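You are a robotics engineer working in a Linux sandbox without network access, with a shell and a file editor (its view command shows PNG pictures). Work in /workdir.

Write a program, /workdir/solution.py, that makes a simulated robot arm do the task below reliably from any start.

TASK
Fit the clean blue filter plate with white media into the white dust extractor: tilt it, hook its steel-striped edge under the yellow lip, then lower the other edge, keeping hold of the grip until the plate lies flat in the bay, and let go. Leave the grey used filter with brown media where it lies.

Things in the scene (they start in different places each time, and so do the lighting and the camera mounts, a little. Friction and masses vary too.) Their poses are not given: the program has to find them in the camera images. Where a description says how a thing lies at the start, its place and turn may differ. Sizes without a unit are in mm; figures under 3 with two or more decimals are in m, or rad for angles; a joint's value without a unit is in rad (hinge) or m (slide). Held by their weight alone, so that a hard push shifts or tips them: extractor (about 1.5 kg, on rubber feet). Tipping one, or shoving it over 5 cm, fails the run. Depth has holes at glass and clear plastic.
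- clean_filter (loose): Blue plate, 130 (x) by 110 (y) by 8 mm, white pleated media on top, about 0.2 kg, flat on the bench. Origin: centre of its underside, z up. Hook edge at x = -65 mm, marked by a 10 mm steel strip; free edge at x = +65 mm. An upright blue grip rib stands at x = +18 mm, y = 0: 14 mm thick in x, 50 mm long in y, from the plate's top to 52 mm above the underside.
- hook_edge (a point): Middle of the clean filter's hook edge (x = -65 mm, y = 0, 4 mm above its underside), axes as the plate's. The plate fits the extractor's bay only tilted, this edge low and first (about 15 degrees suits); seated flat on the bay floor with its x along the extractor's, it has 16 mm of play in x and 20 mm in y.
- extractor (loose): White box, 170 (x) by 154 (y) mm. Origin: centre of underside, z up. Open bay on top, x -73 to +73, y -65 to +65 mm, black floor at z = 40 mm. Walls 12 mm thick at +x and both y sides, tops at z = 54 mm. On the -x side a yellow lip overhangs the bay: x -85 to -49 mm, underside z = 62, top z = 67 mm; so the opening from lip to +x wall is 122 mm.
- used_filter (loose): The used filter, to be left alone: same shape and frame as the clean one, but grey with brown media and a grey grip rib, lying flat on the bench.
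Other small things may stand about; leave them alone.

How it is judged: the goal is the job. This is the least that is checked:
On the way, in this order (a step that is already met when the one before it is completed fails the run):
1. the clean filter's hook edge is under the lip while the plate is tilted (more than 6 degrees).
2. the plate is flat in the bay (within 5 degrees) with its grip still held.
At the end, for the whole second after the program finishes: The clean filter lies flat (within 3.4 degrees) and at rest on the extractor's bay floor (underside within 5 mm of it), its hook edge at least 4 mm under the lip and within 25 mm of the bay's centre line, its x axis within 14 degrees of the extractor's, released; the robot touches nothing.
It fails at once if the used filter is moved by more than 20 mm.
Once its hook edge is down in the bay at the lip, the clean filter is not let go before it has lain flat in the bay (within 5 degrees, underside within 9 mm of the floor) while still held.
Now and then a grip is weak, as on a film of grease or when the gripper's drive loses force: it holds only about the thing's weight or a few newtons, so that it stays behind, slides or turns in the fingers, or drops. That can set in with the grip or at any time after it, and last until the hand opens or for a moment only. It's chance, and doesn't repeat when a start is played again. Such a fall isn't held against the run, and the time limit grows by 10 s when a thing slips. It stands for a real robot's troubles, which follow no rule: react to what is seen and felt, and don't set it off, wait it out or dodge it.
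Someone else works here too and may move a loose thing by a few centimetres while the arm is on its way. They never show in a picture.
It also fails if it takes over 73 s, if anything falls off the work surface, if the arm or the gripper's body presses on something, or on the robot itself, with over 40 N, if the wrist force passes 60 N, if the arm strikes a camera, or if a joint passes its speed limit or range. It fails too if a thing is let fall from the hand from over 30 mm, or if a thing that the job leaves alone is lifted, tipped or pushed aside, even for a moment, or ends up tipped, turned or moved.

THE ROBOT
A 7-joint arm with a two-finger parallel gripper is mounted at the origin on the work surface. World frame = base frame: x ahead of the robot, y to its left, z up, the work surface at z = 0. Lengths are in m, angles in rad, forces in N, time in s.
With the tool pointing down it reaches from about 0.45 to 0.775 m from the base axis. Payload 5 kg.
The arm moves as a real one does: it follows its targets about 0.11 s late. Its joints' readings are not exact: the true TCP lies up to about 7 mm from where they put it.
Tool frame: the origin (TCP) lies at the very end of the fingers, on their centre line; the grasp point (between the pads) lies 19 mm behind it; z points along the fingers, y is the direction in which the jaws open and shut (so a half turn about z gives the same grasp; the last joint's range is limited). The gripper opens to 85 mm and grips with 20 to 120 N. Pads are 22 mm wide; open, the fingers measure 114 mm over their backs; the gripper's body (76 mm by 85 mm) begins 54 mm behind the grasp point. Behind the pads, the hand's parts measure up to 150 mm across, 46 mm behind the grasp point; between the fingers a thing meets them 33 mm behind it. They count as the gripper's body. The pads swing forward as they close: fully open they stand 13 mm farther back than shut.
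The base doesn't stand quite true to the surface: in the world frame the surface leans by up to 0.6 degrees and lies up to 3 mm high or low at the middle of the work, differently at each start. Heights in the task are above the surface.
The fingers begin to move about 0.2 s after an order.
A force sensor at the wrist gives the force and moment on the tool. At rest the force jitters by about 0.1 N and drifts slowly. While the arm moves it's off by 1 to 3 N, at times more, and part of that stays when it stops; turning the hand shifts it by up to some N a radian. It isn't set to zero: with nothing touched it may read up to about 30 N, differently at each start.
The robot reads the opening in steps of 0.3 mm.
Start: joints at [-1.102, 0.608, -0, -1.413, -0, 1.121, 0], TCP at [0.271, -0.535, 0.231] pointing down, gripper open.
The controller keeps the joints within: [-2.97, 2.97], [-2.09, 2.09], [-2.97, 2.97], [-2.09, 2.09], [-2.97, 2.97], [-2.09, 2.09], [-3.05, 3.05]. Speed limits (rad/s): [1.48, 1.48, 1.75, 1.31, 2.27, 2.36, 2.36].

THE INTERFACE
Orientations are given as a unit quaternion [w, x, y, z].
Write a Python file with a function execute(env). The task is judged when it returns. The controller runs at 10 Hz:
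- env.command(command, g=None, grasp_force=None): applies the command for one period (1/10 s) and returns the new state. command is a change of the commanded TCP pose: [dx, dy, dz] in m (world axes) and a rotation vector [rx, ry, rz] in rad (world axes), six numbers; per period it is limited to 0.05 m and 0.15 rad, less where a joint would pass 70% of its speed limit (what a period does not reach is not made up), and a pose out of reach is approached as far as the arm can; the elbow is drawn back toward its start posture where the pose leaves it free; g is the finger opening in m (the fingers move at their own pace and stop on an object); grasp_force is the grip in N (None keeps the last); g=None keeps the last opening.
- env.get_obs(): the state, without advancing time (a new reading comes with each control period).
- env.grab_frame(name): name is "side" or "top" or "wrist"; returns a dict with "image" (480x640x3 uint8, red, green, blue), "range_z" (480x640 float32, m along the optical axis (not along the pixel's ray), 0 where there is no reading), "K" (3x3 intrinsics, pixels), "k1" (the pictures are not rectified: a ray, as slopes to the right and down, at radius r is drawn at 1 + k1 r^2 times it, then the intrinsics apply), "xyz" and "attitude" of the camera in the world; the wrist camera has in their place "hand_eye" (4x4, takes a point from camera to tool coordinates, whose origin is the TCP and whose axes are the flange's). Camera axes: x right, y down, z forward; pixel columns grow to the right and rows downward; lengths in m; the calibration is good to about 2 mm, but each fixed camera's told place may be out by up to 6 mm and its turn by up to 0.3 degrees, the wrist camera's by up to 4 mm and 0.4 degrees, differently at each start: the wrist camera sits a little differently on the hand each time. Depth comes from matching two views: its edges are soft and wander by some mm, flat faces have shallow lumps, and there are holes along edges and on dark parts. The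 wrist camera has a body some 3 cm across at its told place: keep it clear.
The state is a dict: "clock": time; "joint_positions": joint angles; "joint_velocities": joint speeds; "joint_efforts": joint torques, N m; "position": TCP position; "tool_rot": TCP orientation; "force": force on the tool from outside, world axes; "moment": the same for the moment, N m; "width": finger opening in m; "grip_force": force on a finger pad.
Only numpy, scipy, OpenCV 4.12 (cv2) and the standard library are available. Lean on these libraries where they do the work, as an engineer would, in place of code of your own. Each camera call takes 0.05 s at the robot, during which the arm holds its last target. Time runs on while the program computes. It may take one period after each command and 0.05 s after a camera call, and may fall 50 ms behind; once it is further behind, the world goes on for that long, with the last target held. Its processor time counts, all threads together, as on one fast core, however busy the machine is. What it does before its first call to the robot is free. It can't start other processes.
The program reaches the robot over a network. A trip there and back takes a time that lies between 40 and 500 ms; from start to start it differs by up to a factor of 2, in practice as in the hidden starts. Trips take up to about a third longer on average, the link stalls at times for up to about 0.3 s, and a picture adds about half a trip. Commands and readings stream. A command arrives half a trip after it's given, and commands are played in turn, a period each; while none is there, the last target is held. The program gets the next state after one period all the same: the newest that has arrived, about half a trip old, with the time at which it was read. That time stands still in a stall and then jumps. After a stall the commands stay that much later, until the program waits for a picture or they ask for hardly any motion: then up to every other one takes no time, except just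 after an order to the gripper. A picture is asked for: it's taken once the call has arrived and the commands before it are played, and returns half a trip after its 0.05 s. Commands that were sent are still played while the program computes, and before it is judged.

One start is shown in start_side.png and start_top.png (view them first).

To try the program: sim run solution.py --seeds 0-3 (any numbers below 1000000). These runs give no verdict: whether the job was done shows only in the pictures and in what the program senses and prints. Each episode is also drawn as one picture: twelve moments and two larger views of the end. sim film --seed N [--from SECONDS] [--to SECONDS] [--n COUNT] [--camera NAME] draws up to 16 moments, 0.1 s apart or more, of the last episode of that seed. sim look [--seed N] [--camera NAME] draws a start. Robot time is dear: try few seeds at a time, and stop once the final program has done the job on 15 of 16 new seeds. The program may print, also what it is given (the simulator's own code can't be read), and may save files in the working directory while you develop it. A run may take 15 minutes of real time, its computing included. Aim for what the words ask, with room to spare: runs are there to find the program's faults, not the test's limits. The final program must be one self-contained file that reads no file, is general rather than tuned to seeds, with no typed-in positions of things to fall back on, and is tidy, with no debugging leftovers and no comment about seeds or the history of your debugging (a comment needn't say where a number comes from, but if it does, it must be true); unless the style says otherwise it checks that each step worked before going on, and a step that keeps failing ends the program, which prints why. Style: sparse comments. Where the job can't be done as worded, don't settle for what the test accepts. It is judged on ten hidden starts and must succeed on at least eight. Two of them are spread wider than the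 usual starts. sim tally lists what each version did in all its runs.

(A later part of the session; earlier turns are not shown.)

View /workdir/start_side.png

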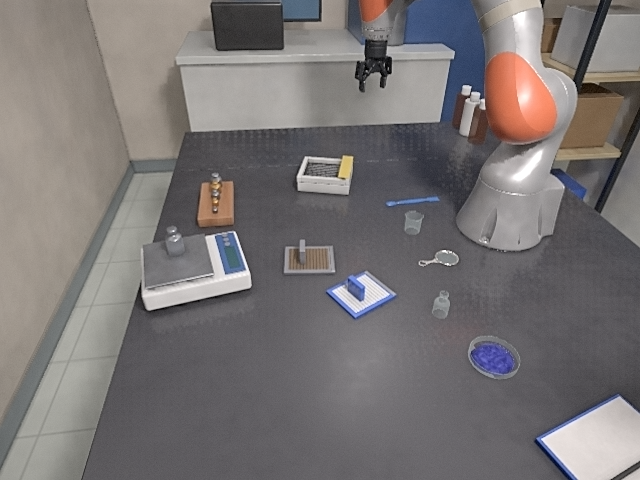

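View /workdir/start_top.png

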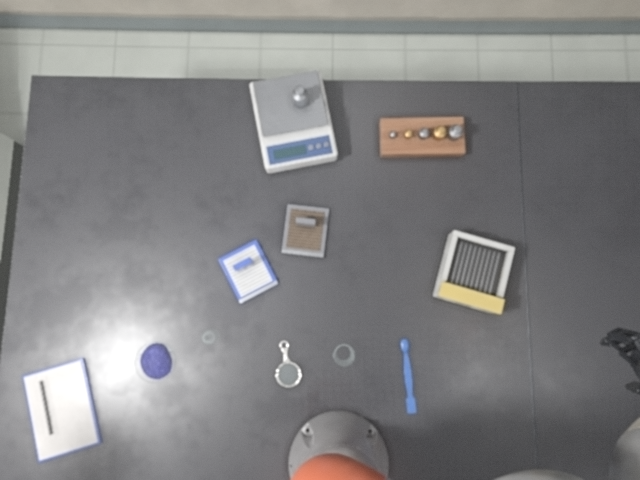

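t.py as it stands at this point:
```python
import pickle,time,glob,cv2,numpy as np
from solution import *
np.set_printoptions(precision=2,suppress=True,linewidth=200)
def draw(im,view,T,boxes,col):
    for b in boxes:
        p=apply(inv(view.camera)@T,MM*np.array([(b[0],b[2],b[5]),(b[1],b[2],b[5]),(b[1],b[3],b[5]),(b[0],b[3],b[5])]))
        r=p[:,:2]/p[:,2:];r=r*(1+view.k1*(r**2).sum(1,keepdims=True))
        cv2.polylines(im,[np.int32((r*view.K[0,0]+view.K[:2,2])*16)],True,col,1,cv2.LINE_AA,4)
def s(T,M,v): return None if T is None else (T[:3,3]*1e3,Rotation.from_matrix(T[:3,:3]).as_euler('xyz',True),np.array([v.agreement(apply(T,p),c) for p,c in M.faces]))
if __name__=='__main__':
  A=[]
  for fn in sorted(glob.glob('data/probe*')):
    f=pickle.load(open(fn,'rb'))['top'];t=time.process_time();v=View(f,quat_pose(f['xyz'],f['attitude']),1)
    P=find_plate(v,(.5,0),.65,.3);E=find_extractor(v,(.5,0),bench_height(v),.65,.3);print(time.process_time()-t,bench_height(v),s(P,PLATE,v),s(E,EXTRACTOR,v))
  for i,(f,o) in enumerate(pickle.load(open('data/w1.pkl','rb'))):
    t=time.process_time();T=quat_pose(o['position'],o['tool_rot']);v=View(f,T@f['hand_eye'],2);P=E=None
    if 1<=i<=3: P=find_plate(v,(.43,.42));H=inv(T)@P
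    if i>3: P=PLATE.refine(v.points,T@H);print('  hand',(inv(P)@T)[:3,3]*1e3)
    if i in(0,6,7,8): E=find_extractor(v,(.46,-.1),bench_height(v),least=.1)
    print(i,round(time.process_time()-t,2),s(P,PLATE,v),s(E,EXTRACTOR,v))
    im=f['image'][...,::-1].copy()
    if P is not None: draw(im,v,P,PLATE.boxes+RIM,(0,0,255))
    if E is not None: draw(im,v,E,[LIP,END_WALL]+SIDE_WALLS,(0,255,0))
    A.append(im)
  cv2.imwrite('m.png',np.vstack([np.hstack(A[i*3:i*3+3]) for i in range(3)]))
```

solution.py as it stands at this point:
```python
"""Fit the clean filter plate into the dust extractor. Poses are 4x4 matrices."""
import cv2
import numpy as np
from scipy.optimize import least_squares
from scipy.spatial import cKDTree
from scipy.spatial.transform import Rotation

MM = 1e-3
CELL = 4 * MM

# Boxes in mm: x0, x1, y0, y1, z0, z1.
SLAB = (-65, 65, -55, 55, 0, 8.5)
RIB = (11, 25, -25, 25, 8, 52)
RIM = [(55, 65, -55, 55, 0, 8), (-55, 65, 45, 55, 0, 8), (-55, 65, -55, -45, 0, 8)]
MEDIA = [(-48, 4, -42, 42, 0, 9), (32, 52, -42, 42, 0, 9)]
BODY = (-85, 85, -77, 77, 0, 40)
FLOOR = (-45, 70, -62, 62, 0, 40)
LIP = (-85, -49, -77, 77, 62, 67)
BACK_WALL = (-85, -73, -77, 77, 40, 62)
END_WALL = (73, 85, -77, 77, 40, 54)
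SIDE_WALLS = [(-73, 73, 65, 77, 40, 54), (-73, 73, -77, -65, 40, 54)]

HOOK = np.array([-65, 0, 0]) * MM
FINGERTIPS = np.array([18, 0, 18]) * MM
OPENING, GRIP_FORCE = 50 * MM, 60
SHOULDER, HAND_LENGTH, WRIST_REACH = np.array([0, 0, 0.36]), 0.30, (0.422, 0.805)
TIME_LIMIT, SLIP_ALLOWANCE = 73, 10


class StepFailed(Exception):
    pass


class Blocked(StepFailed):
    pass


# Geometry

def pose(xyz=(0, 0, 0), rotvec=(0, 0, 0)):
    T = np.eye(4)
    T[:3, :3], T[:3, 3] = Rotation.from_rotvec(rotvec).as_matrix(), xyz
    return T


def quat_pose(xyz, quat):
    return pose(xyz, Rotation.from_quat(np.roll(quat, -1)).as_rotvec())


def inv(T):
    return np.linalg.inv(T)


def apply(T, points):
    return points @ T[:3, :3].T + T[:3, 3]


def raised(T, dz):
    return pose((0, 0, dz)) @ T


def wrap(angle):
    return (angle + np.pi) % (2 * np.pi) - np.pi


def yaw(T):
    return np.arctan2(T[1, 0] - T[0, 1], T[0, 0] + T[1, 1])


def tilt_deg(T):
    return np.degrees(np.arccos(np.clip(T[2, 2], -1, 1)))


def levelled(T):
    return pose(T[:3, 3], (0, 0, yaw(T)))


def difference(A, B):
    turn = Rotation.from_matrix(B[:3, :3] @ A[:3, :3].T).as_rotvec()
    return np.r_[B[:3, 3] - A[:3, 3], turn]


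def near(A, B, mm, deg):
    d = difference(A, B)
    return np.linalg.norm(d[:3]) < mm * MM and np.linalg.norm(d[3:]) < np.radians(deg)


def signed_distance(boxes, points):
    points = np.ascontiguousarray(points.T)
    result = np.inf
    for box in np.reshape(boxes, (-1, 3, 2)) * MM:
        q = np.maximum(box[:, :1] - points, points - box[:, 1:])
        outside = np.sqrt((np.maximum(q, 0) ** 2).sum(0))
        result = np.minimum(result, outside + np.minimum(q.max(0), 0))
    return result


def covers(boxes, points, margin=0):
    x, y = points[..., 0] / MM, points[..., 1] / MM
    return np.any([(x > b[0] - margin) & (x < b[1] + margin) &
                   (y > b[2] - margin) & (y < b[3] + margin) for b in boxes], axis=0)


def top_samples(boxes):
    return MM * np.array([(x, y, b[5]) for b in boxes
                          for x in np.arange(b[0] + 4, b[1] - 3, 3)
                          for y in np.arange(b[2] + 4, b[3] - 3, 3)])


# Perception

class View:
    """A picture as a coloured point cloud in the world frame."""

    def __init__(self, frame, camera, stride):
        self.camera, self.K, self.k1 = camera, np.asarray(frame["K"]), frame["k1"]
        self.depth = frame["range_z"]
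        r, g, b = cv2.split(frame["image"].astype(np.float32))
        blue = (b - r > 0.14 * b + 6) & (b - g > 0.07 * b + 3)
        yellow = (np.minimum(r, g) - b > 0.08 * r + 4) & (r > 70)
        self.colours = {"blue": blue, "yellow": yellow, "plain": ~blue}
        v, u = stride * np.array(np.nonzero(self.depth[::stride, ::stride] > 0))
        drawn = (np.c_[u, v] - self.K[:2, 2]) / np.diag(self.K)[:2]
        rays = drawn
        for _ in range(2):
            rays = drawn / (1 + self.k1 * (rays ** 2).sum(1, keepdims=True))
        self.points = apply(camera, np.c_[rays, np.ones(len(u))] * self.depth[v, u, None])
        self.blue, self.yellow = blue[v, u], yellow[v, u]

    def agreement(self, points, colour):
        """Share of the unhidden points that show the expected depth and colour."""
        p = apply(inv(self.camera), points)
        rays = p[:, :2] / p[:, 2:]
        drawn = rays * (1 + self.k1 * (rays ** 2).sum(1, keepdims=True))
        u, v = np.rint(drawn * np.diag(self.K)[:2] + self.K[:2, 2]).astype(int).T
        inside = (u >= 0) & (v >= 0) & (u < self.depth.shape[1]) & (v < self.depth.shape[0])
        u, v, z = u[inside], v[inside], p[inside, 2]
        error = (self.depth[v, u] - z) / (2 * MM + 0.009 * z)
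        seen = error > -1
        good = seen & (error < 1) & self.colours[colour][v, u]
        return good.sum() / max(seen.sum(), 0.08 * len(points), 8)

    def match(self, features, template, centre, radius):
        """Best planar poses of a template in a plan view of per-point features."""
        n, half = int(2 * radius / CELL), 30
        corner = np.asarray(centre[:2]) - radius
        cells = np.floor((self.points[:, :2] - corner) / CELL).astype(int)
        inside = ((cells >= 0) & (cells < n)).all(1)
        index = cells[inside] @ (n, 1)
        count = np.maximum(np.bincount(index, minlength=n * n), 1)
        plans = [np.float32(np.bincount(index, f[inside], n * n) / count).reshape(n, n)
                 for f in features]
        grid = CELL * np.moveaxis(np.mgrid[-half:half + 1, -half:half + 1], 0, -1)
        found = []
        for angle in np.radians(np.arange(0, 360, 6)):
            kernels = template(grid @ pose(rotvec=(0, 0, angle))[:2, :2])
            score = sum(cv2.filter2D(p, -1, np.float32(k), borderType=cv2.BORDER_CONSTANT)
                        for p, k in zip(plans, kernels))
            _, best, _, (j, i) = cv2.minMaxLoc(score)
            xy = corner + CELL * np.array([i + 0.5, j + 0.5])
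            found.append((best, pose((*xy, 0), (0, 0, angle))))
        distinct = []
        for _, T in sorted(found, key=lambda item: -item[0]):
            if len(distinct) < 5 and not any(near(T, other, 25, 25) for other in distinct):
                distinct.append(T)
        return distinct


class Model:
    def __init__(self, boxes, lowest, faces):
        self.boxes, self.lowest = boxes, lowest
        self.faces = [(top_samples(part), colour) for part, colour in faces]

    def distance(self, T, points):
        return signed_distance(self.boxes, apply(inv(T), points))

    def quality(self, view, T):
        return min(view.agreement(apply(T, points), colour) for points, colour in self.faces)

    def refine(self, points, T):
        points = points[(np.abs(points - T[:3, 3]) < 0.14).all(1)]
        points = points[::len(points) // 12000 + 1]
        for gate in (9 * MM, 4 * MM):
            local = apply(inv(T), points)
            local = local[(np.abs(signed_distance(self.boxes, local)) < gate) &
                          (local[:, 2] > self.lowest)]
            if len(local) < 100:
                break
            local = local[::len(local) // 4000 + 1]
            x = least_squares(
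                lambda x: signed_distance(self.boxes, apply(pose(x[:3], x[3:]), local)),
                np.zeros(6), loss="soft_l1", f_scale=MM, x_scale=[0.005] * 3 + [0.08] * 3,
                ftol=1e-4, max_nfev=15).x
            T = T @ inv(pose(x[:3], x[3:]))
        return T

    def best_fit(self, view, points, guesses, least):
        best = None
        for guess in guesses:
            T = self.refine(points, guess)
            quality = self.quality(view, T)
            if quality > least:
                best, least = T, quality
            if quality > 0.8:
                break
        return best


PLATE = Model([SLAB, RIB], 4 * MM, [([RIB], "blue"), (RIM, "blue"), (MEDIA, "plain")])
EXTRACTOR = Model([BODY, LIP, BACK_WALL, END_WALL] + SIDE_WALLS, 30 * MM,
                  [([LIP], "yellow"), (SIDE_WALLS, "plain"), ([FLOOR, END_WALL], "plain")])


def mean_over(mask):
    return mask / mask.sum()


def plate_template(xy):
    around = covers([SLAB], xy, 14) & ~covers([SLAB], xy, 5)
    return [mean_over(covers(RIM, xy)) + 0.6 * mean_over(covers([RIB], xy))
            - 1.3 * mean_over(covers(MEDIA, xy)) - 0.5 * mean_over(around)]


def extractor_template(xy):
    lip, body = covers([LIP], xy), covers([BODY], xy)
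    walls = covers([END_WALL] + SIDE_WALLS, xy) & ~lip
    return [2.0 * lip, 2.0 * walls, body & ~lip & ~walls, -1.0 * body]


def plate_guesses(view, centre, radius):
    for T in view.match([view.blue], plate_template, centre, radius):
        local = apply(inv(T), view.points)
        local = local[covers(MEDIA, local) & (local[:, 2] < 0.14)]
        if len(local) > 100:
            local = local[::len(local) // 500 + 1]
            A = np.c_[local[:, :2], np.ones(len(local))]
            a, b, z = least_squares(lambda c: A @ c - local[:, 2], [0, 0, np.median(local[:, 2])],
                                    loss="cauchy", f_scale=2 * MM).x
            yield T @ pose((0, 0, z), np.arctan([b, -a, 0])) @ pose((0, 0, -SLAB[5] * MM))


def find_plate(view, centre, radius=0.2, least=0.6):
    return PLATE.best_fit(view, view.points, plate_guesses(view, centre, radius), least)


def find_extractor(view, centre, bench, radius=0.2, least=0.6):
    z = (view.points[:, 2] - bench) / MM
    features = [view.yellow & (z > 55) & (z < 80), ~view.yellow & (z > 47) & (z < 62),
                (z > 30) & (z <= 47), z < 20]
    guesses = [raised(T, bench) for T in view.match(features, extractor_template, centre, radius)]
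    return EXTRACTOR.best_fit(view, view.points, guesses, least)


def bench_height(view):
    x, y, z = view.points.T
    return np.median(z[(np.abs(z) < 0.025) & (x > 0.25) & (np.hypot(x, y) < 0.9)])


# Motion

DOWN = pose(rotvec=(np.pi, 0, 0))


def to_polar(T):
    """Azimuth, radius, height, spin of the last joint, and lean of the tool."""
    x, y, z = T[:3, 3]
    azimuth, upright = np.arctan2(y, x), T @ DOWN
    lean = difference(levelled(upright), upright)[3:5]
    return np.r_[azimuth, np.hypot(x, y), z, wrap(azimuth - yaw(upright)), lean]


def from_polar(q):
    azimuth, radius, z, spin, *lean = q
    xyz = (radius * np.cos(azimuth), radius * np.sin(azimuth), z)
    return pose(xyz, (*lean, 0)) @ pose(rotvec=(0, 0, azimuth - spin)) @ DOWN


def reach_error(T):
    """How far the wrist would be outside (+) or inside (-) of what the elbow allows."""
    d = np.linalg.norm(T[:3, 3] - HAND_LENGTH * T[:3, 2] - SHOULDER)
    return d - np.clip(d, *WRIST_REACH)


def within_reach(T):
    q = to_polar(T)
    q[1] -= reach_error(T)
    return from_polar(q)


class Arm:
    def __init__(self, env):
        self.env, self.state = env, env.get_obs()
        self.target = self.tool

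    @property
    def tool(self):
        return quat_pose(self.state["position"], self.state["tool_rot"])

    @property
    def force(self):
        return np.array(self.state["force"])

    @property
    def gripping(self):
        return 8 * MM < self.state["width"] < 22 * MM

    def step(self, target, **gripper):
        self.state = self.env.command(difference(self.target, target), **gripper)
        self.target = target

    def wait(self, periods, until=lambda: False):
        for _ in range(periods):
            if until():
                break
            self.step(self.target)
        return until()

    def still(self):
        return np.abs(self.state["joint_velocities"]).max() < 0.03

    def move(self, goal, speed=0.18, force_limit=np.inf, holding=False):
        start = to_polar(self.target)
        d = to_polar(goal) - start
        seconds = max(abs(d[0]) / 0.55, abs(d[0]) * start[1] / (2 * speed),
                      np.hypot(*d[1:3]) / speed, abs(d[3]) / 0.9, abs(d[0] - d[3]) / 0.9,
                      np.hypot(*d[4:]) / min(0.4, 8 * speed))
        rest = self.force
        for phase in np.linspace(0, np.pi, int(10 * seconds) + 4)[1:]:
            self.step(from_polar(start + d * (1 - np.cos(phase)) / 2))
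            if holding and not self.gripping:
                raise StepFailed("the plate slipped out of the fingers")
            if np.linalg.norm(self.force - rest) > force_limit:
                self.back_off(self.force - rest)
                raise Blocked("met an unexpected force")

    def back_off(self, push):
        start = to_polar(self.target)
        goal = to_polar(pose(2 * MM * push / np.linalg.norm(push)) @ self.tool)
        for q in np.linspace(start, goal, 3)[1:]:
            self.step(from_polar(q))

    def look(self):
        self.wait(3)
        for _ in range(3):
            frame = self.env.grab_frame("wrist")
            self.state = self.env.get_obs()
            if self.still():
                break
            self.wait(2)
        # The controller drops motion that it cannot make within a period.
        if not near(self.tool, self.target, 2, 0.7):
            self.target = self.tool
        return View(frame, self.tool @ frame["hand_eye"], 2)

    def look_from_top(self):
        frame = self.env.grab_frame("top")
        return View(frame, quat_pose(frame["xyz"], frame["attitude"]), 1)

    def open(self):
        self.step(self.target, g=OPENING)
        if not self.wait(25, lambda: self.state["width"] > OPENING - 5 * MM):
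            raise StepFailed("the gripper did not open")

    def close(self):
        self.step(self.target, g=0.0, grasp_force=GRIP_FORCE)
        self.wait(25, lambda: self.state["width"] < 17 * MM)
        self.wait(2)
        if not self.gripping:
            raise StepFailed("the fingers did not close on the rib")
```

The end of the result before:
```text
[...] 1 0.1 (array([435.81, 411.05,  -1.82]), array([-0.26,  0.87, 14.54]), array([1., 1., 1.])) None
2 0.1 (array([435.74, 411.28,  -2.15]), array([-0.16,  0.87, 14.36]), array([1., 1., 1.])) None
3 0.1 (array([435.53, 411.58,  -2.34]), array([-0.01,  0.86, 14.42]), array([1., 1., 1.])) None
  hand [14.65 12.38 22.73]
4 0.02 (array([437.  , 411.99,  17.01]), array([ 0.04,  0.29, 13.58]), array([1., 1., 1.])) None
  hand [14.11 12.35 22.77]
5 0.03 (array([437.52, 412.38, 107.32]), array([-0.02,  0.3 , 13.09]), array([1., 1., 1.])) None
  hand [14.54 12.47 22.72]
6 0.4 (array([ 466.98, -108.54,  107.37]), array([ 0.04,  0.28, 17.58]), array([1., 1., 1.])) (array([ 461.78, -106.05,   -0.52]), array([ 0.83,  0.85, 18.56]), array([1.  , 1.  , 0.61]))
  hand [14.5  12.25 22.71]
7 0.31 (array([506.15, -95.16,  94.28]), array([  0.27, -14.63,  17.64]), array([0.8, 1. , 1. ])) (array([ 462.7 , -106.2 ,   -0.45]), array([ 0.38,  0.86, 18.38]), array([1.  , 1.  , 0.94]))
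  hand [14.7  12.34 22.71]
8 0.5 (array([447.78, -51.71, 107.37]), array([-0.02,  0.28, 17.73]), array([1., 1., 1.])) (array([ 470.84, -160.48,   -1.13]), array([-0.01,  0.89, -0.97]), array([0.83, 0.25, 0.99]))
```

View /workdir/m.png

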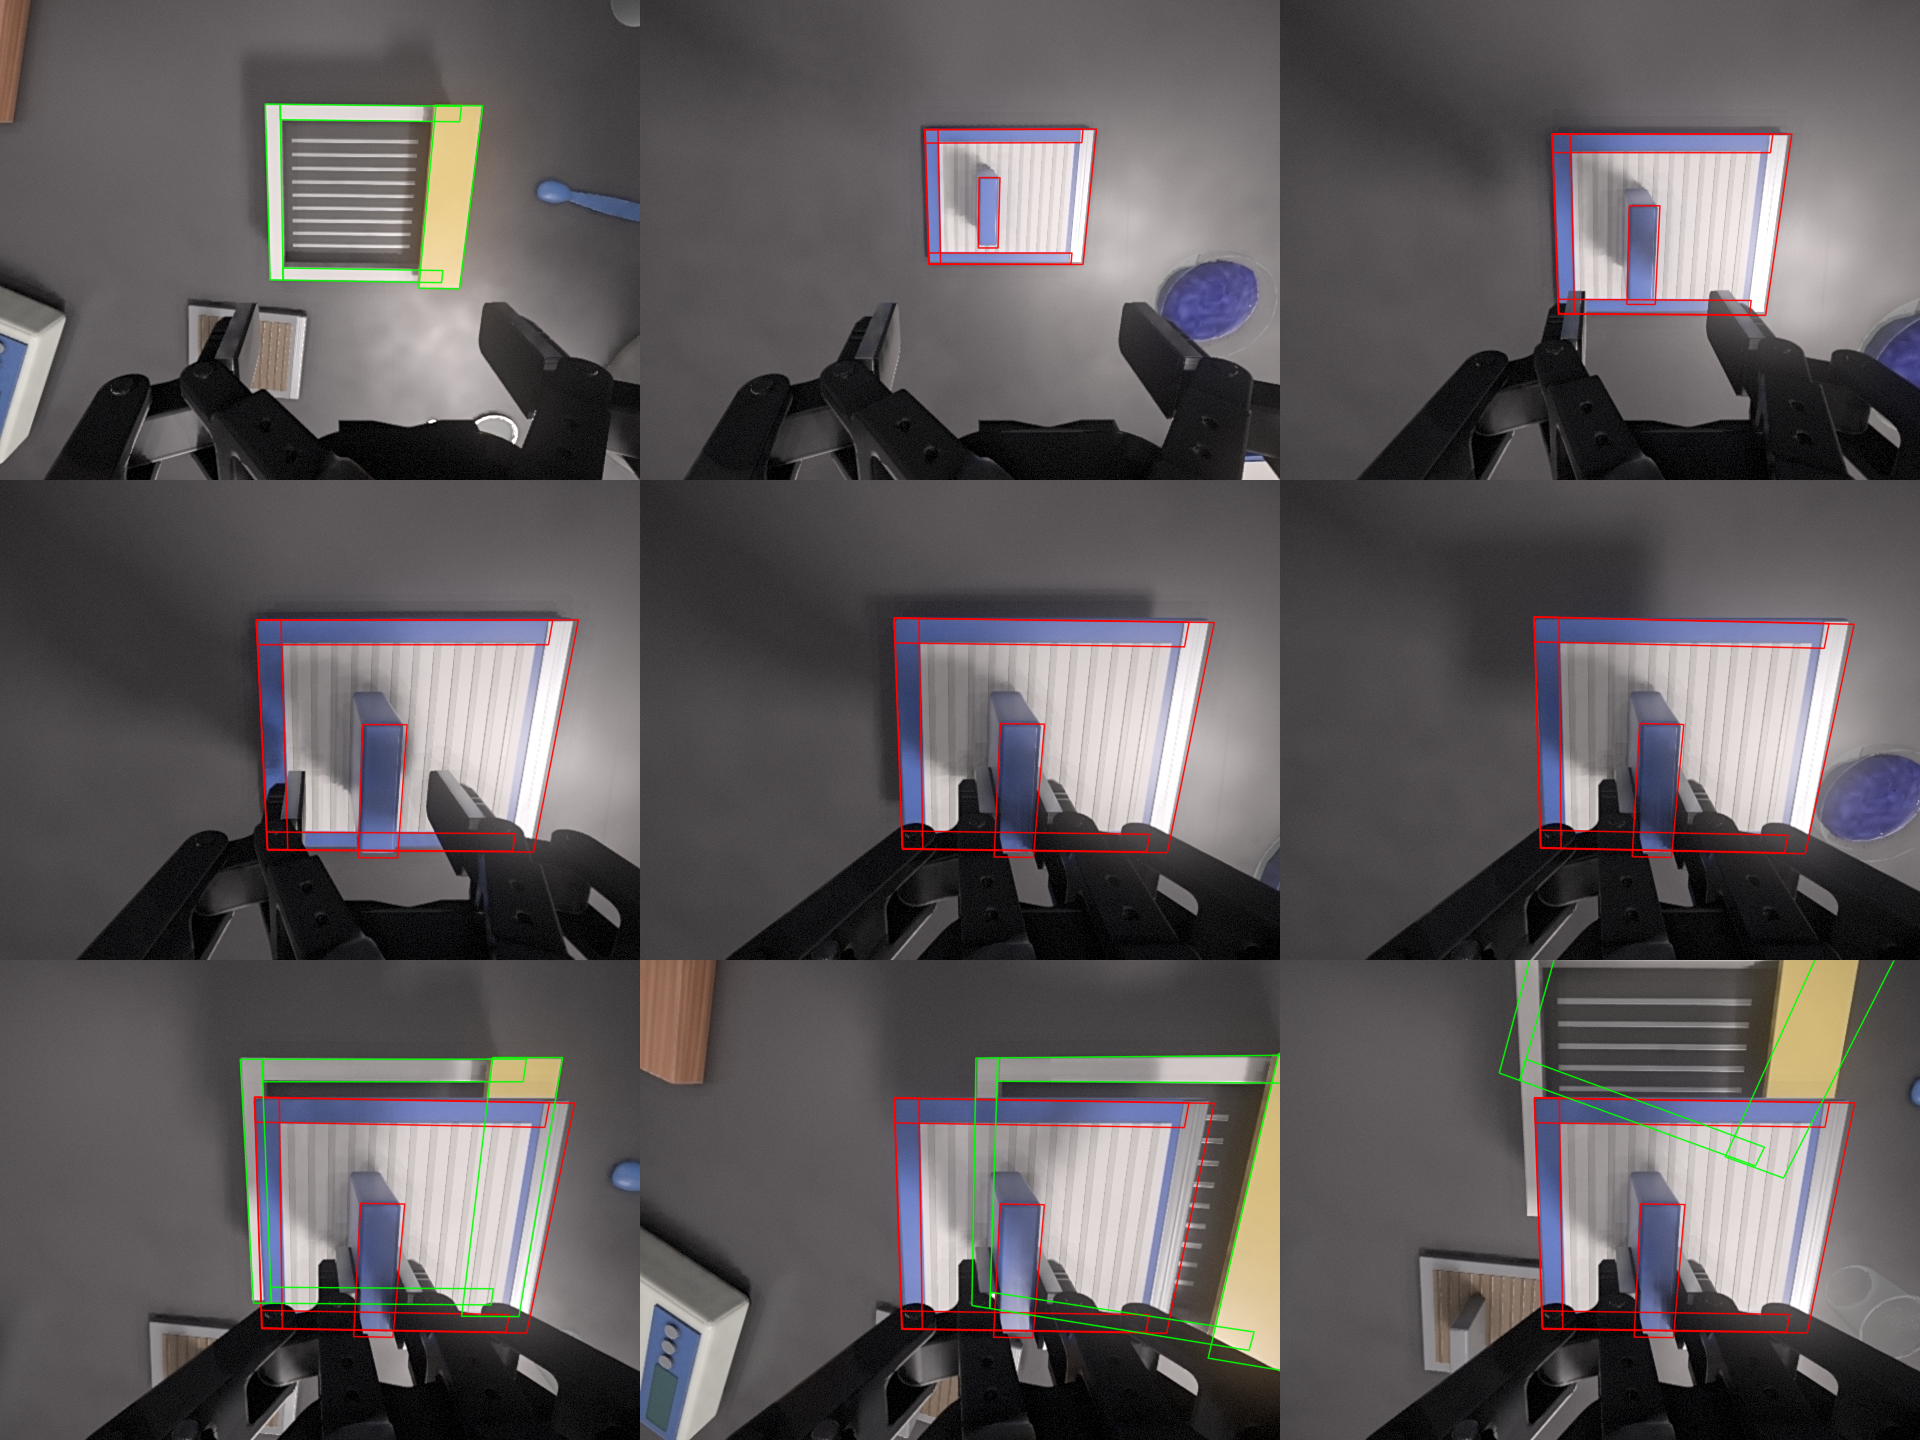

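```bash
cd /workdir; python3 - <<'E'
s=open('solution.py').read()
def rep(a,b):
    global s
    assert s.count(a)==1,a
    s=s.replace(a,b)
rep("CELL = 4 * MM\n","")
rep("TIME_LIMIT, SLIP_ALLOWANCE = 73, 10\n","WORKSPACE = ((0.45, 0), 0.7)\nATTEMPTS = 5\n")
rep('''class Blocked(StepFailed):
    pass


''','')
rep('''        v, u = stride * np.array(np.nonzero(self.depth[::stride, ::stride] > 0))
        drawn =''','''        jump = cv2.morphologyEx(cv2.medianBlur(self.depth, 3), cv2.MORPH_GRADIENT, np.ones((3, 3)))
        usable = (self.depth > 0) & (jump < 0.03 * self.depth)
        v, u = stride * np.array(np.nonzero(usable[::stride, ::stride]))
        self.points = self.unproject(u, v, self.depth[v, u])
        self.blue, self.yellow = blue[v, u], yellow[v, u]

    def unproject(self, u, v, depth):
        drawn =''')
rep('''        self.points = apply(camera, np.c_[rays, np.ones(len(u))] * self.depth[v, u, None])
        self.blue, self.yellow = blue[v, u], yellow[v, u]
''','''        return apply(self.camera, np.c_[rays, np.ones(len(u))] * depth[:, None])

    def glass(self, height):
        """Large depth holes, placed at the given height."""
        holes = cv2.morphologyEx(np.uint8(self.depth == 0), cv2.MORPH_OPEN, np.ones((5, 5)))
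        v, u = np.nonzero(holes)
        origin = self.camera[:3, 3]
        rays = self.unproject(u, v, np.ones(len(u))) - origin
        return origin + rays * (height - origin[2]) / rays[:, 2:]

    def discard(self, mask):
        self.points, self.blue, self.yellow = (
            a[~mask] for a in (self.points, self.blue, self.yellow))
''')
rep("0.08 * len(points)","0.03 * len(points)")
rep("        n, half = int(2 * radius / CELL), 30\n","        cell = max(4 * MM, radius / 90)\n        n, half = int(2 * radius / cell), int(0.12 / cell)\n")
s=s.replace("CELL","cell")
rep("np.radians(np.arange(0, 360, 6))","np.linspace(0, 2 * np.pi, 2 * half, endpoint=False)")
a=s.index("    def move(self");b=s.index("            if holding and not")
s=s[:a]+'''    def move(self, goal, speed=0.16, bow=0.0, force_limit=np.inf, holding=False):
        path = polar_path(self.target, goal, bow)
        d = np.diff(path, axis=0).T
        clock = np.r_[0, np.cumsum(1e-6 + np.max([
            np.abs(d[0]) / min(0.55, 3.5 * speed), np.hypot(d[1], d[2]) / speed,
            np.maximum(np.abs(d[3]), np.abs(d[0] - d[3])) / 0.9,
            np.hypot(d[4], d[5]) / min(0.4, 8 * speed)], axis=0))]
        rest = self.force
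        for phase in np.linspace(0, np.pi, int(10 * clock[-1]) + 4)[1:]:
            t = clock[-1] * (1 - np.cos(phase)) / 2
            self.step(from_polar([np.interp(t, clock, column) for column in path.T]))
'''+s[b:]
rep("raise Blocked(","raise StepFailed(")
rep('''def reach_error(T):''','''def polar_path(start, goal, bow):
    path = np.linspace(to_polar(start), to_polar(goal), 30)
    path[:, 1] += bow * np.sin(np.linspace(0, np.pi, len(path)))
    return path


def reach_error(T):''')
s+='''

# The job

class Job:
    def __init__(self, env):
        self.arm = Arm(env)
        self.home = self.arm.tool
        self.plate = self.extractor = self.bench = self.obstacles = self.picked_from = None
        self.grip = None  # the plate in the tool frame, while held
        self.entered_bay = False

    def run(self):
        for _ in range(ATTEMPTS):
            try:
                self.recover()
                if self.grip is None:
                    self.pick()
                if not self.in_bay():
                    self.lift()
                    self.carry()
                    self.line_up()
                self.hook()
                self.seat()
                self.release()
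                print("The clean filter is seated.")
                return
            except StepFailed as error:
                reason = error
                print(f"At {self.arm.state['clock']:.1f} s: {reason}.")
        print(f"Gave up after {ATTEMPTS} attempts: {reason}.")

    def in_extractor(self):
        """The hook edge's underside (mm) and the plate's tilt and turn (degrees)."""
        T = inv(self.extractor) @ self.plate
        return (*apply(T, HOOK) / MM, tilt_deg(T), np.degrees(yaw(T)))

    def in_bay(self):
        x, y, z, _, turn = self.in_extractor()
        return -80 < x < -20 and abs(y) < 15 and 33 < z < 52 and abs(turn) < 15

    def seated(self):
        x, _, z, tilt, _ = self.in_extractor()
        return self.in_bay() and x < -55 and z < 43 and tilt < 2.5

    def tool_for(self, x, z, tilt):
        """The tool pose that puts the held plate's hook edge at x, z (mm) in the extractor."""
        hook = pose((x * MM, 0, z * MM), (0, -np.radians(tilt), 0))
        return self.extractor @ hook @ pose(-HOOK) @ inv(self.grip)

    def entry_tilt(self):
        return next((t for t in range(15, 9, -1) if reach_error(self.tool_for(-65, 44, t)) >= 0), 9)

    def grasp_pose(self):
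        def spin(tool):
            a, b = (to_polar(T @ tool)[3] for T in (self.plate, self.extractor))
            return abs(a - b) + 0.3 * abs(a) + 20 * max(abs(a), abs(b), 2.3)

        options = [pose(FINGERTIPS, (0, 0, side * np.pi / 2)) @ DOWN for side in (-1, 1)]
        return self.plate @ min(options, key=spin)

    def survey(self):
        arm = self.arm
        if not near(arm.target, self.home, 10, 5):
            arm.move(within_reach(raised(arm.target, self.home[2, 3] - arm.target[2, 3])))
            arm.move(self.home)
        view = arm.look_from_top()
        centre, radius = WORKSPACE
        self.bench = bench_height(view)
        plate = find_plate(view, centre, radius, least=0.25)
        extractor = find_extractor(view, centre, self.bench, radius, least=0.25)
        if plate is None or extractor is None:
            raise StepFailed(f"cannot see the {'clean filter' if plate is None else 'extractor'}")
        self.plate, self.extractor = plate, extractor
        points = np.r_[view.points, view.glass(self.bench + 0.05)]
        points = points[(points[:, 2] > self.bench + 0.025) & (points[:, 2] < 0.2)]
        self.obstacles = points[(PLATE.distance(plate, points) > 0.02) &
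                                (EXTRACTOR.distance(extractor, points) > 0.02)]

    def locate_plate(self):
        view = self.arm.look()
        self.plate = find_plate(view, self.plate[:3, 3], radius=0.25)
        if self.plate is None:
            raise StepFailed("the wrist camera cannot see the clean filter")
        return view

    def pick(self):
        arm = self.arm
        if self.plate is None:
            self.survey()
        arm.step(arm.target, g=OPENING)
        if not near(arm.target, self.grasp_pose(), 60, 15):
            arm.move(within_reach(raised(self.grasp_pose(), 0.17)))
            self.locate_plate()
        for _ in range(3):
            if tilt_deg(self.plate) > 55:
                raise StepFailed("the clean filter lies too steeply to be grasped")
            aim = self.grasp_pose()
            arm.move(aim @ pose((0, 0, -50 * MM)), force_limit=20)
            self.locate_plate()
            if near(arm.target @ pose((0, 0, 50 * MM)), self.grasp_pose(), 8, 6):
                break
        else:
            raise StepFailed("cannot line up with the rib")
        arm.move(self.grasp_pose(), speed=0.06, force_limit=15)
        arm.close()
        self.picked_from, self.grip = self.plate, inv(arm.target) @ self.plate
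        self.entered_bay = False

    def check_grip(self):
        """Measures the plate in the hand and returns the view without it."""
        view = self.arm.look()
        expected = self.arm.tool @ self.grip
        plate = PLATE.best_fit(view, view.points, [expected], 0.75)
        if plate is None:
            plate = find_plate(view, expected[:3, 3], radius=0.13, least=0.5)
        if plate is None or not self.arm.gripping:
            raise StepFailed("the plate is not seen in the hand")
        self.plate, self.grip = plate, inv(self.arm.tool) @ plate
        view.discard(PLATE.distance(plate, view.points) < 3 * MM)
        return view

    def slippage(self):
        return np.linalg.norm((inv(self.grip)[:3, 3] - FINGERTIPS)[1:])

    def track_extractor(self, view):
        found = EXTRACTOR.best_fit(view, view.points, [self.extractor], 0.85)
        if found is None:
            found = find_extractor(view, self.extractor[:3, 3], self.extractor[2, 3], radius=0.16)
        if found is not None:
            self.extractor = found
        return found is not None

    def lift(self):
        self.arm.move(raised(self.arm.target, 20 * MM), speed=0.05, force_limit=15, holding=True)
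        self.check_grip()
        if self.slippage() > 6 * MM and not self.entered_bay:
            raise StepFailed("the plate slid in the fingers as it was lifted")

    def viewpoint(self, height, aside):
        """Over the extractor, drawn aside so that the camera sees past the plate."""
        return within_reach(self.tool_for(-55, height, 0) @ pose((-aside * MM, 0, 0)))

    def carry(self):
        arm, goal = self.arm, self.viewpoint(120, 15)
        tree = cKDTree(self.obstacles[:, :2])
        start = within_reach(raised(arm.target, max(goal[2, 3] - arm.target[2, 3], 0)))

        def track(bow):
            return np.array([from_polar(q) for q in polar_path(start, goal, bow)[::2]])

        def cost(bow):
            poses = track(bow)
            overflown = np.maximum(0.15 - tree.query(poses[:, :2, 3])[0], 0).mean()
            return overflown + 0.08 * abs(bow) + 10 * max(abs(reach_error(T)) for T in poses)

        bow = min(np.linspace(-0.16, 0.16, 9), key=cost)
        below = cKDTree(track(bow)[:, :2, 3]).query(self.obstacles[:, :2])[0] < 0.12
        extra = max(self.obstacles[below, 2].max(initial=0) + 0.05 - goal[2, 3], 0)
        arm.move(raised(start, extra), holding=True)
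        arm.move(raised(goal, extra), bow=bow, holding=True)

    def line_up(self):
        arm = self.arm
        for _ in range(5):
            found = self.track_extractor(self.check_grip())
            if self.slippage() > 20 * MM and not self.entered_bay:
                raise StepFailed("the plate has slid too far in the fingers")
            above = self.tool_for(-35, 78, self.entry_tilt())
            if found and near(arm.target, above, 4, 2):
                return
            arm.move(above if found else self.viewpoint(190, 60), speed=0.08, force_limit=15,
                     holding=True)
        raise StepFailed("cannot line up with the extractor")

    def guide(self, x, z, tilt):
        self.arm.move(self.tool_for(x, z, tilt), speed=0.025, force_limit=12, holding=True)
        self.track_extractor(self.check_grip())

    def hook(self):
        self.entered_bay = True
        self.guide(np.clip(self.in_extractor()[0], -65, -35), 44.5, self.entry_tilt())
        self.guide(-65, 44, self.entry_tilt())
        x, _, _, tilt, _ = self.in_extractor()
        if not (self.in_bay() and x < -60 and tilt > 7):
            raise StepFailed("the hook edge did not get under the lip")

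    def touch_down(self, depth):
        arm, rest = self.arm, self.arm.force[2]
        for _ in range(int(depth / (0.25 * MM))):
            arm.step(raised(arm.target, -0.25 * MM))
            if arm.force[2] - rest > 2.5:
                arm.step(raised(arm.target, arm.tool[2, 3] - arm.target[2, 3] - 0.3 * MM))
                return

    def seat(self):
        self.guide(-65, 42.5, 0)
        self.arm.move(self.tool_for(-65, 41.5, 0), speed=0.02, force_limit=12, holding=True)
        self.touch_down(4 * MM)
        self.track_extractor(self.check_grip())
        if not self.seated():
            raise StepFailed("the plate does not lie flat in the bay")

    def let_go(self):
        self.arm.open()
        self.grip = None
        self.arm.move(self.arm.target @ pose((0, 0, -50 * MM)), speed=0.08)

    def release(self):
        self.let_go()
        self.locate_plate()
        if not self.seated():
            raise StepFailed("the plate did not stay seated")

    def put_back(self):
        arm, goal = self.arm, self.picked_from @ inv(self.grip)
        above = within_reach(raised(goal, max(arm.target[2, 3] - goal[2, 3], 0)))
        arm.move(above, force_limit=15, holding=True)
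        arm.move(raised(goal, 3 * MM), speed=0.06, force_limit=12, holding=True)
        self.plate = self.picked_from

    def recover(self):
        """After a failed step: keeps a plate that has entered the bay, else frees the hand."""
        arm = self.arm
        if self.grip is not None and arm.gripping:
            self.track_extractor(self.check_grip())
            if self.entered_bay:
                return
            self.put_back()
        elif self.grip is not None:
            self.plate = levelled(arm.tool @ self.grip)
            self.plate[2, 3] = self.bench + 0.04
        if not near(arm.target, self.home, 10, 5):
            self.let_go()


def execute(env):
    cv2.setNumThreads(1)
    Job(env).run()
'''
s=s.replace('''            aim = self.grasp_pose()
            arm.move(aim @''','''            arm.move(self.grasp_pose() @''')
rep("(local[:, 2] < 0.14)]","(local[:, 2] < view.camera[2, 3] - 0.11)]")
open('solution.py','w').write(s)
E
sed -i 's/(.5,0),.65/(.45,0),.7/; s/(.5,0),bench_height(v),.65/(.45,0),bench_height(v),.7/' t.py
OMP_NUM_THREADS=1 OPENBLAS_NUM_THREADS=1 python3 t.py
cat > dbg.txt <<'E'


import pickle
np.set_printoptions(precision=1,suppress=True,linewidth=200)
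LOG=[]
def _wrap(name):
    f=getattr(Job,name)
    def g(self,*a):
        try: return f(self,*a)
        finally:
            st=self.arm.state
            q=''
            if name=='track_extractor': q=[round(float(a[0].agreement(apply(self.extractor,p),c)),2) for p,c in EXTRACTOR.faces]+[round(float(a[0].agreement(apply(self.plate,p),c)),2) for p,c in PLATE.faces]
            print(f"{st['clock']:.1f} {name}",None if self.plate is None else np.array(self.in_extractor()),'' if self.grip is None else inv(self.grip)[:3,3]*1e3,'F',st['force']-F0[0],round(st['grip_force']),q)
    setattr(Job,name,g)
for n in 'survey locate_plate pick lift carry track_extractor touch_down put_back'.split(): _wrap(n)
_vi=View.__init__
def vi(self,frame,camera,stride):
    LOG.append((frame,camera,stride));_vi(self,frame,camera,stride)
View.__init__=vi
_ex=execute
F0=[]
def execute(env):
    F0[:]=[np.array(env.get_obs()['force'])];LOG.clear()
    try: _ex(env)
    finally:
        n='data/run_%d.pkl'%int(abs(F0[0][0])*1e4);print(n);pickle.dump(LOG,open(n,'wb'))
E
```

```text
0.609104224 -0.0008367410455656366 (array([428.61, 421.8 ,   1.62]), array([-0.65, -0.5 , 15.04]), array([0.84, 1.  , 0.99])) (array([461.36, -99.7 ,  -0.25]), array([ 0.94,  0.43, 17.92]), array([0.89, 0.75, 0.98]))
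0.673345477 0.005112393927959591 (array([395.41, 239.23,   6.42]), array([   0.22,    0.88, -131.  ]), array([0.6 , 0.99, 1.  ])) (array([ 625.72, -186.78,    3.78]), array([ -0.18,   0.45, -16.31]), array([0.98, 0.73, 0.98]))
0 0.28 None (array([ 462.66, -106.41,   -0.67]), array([ 0.39,  0.83, 17.66]), array([1., 1., 1.]))
1 0.09 (array([435.77, 410.92,  -1.83]), array([-0.21,  0.82, 13.85]), array([1., 1., 1.])) None
2 0.11 (array([435.83, 411.2 ,  -2.19]), array([-0.18,  0.89, 14.07]), array([1., 1., 1.])) None
3 0.1 (array([435.28, 411.35,  -2.34]), array([-0.07,  0.88, 14.62]), array([1., 1., 1.])) None
  hand [13.73 12.43 22.78]
4 0.03 (array([437.91, 412.12,  16.98]), array([-0.03,  0.34, 13.66]), array([1., 1., 1.])) None
  hand [13.29 12.36 22.81]
5 0.03 (array([438.3 , 412.55, 107.28]), array([-0.07,  0.31, 13.03]), array([1., 1., 1.])) None
  hand [14.14 12.5  22.75]
6 0.29 (array([ 467.24, -108.4 ,  107.35]), array([-0.05,  0.29, 17.11]), array([1., 1., 1.])) (array([ 461.59, -106.02,   -1.15]), array([ 0.32,  0.81, 18.52]), array([1., 1., 1.]))
  hand [13.78 12.29 22.77]
7 0.28 (array([506.89, -95.05,  94.44]), array([  0.16, -14.62,  17.86]), array([0.79, 1.  , 1.  ])) (array([ 462.65, -106.22,   -0.46]), array([ 0.41,  0.83, 18.46]), array([1., 1., 1.]))
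  hand [13.97 12.44 22.74]
8 0.48 (array([448.48, -51.58, 107.35]), array([-0.03,  0.28, 17.64]), array([1., 1., 1.])) (array([ 458.52, -102.17,   -0.85]), array([ 0.52,  0.81, 24.17]), array([0.99, 0.14, 1.  ]))
```

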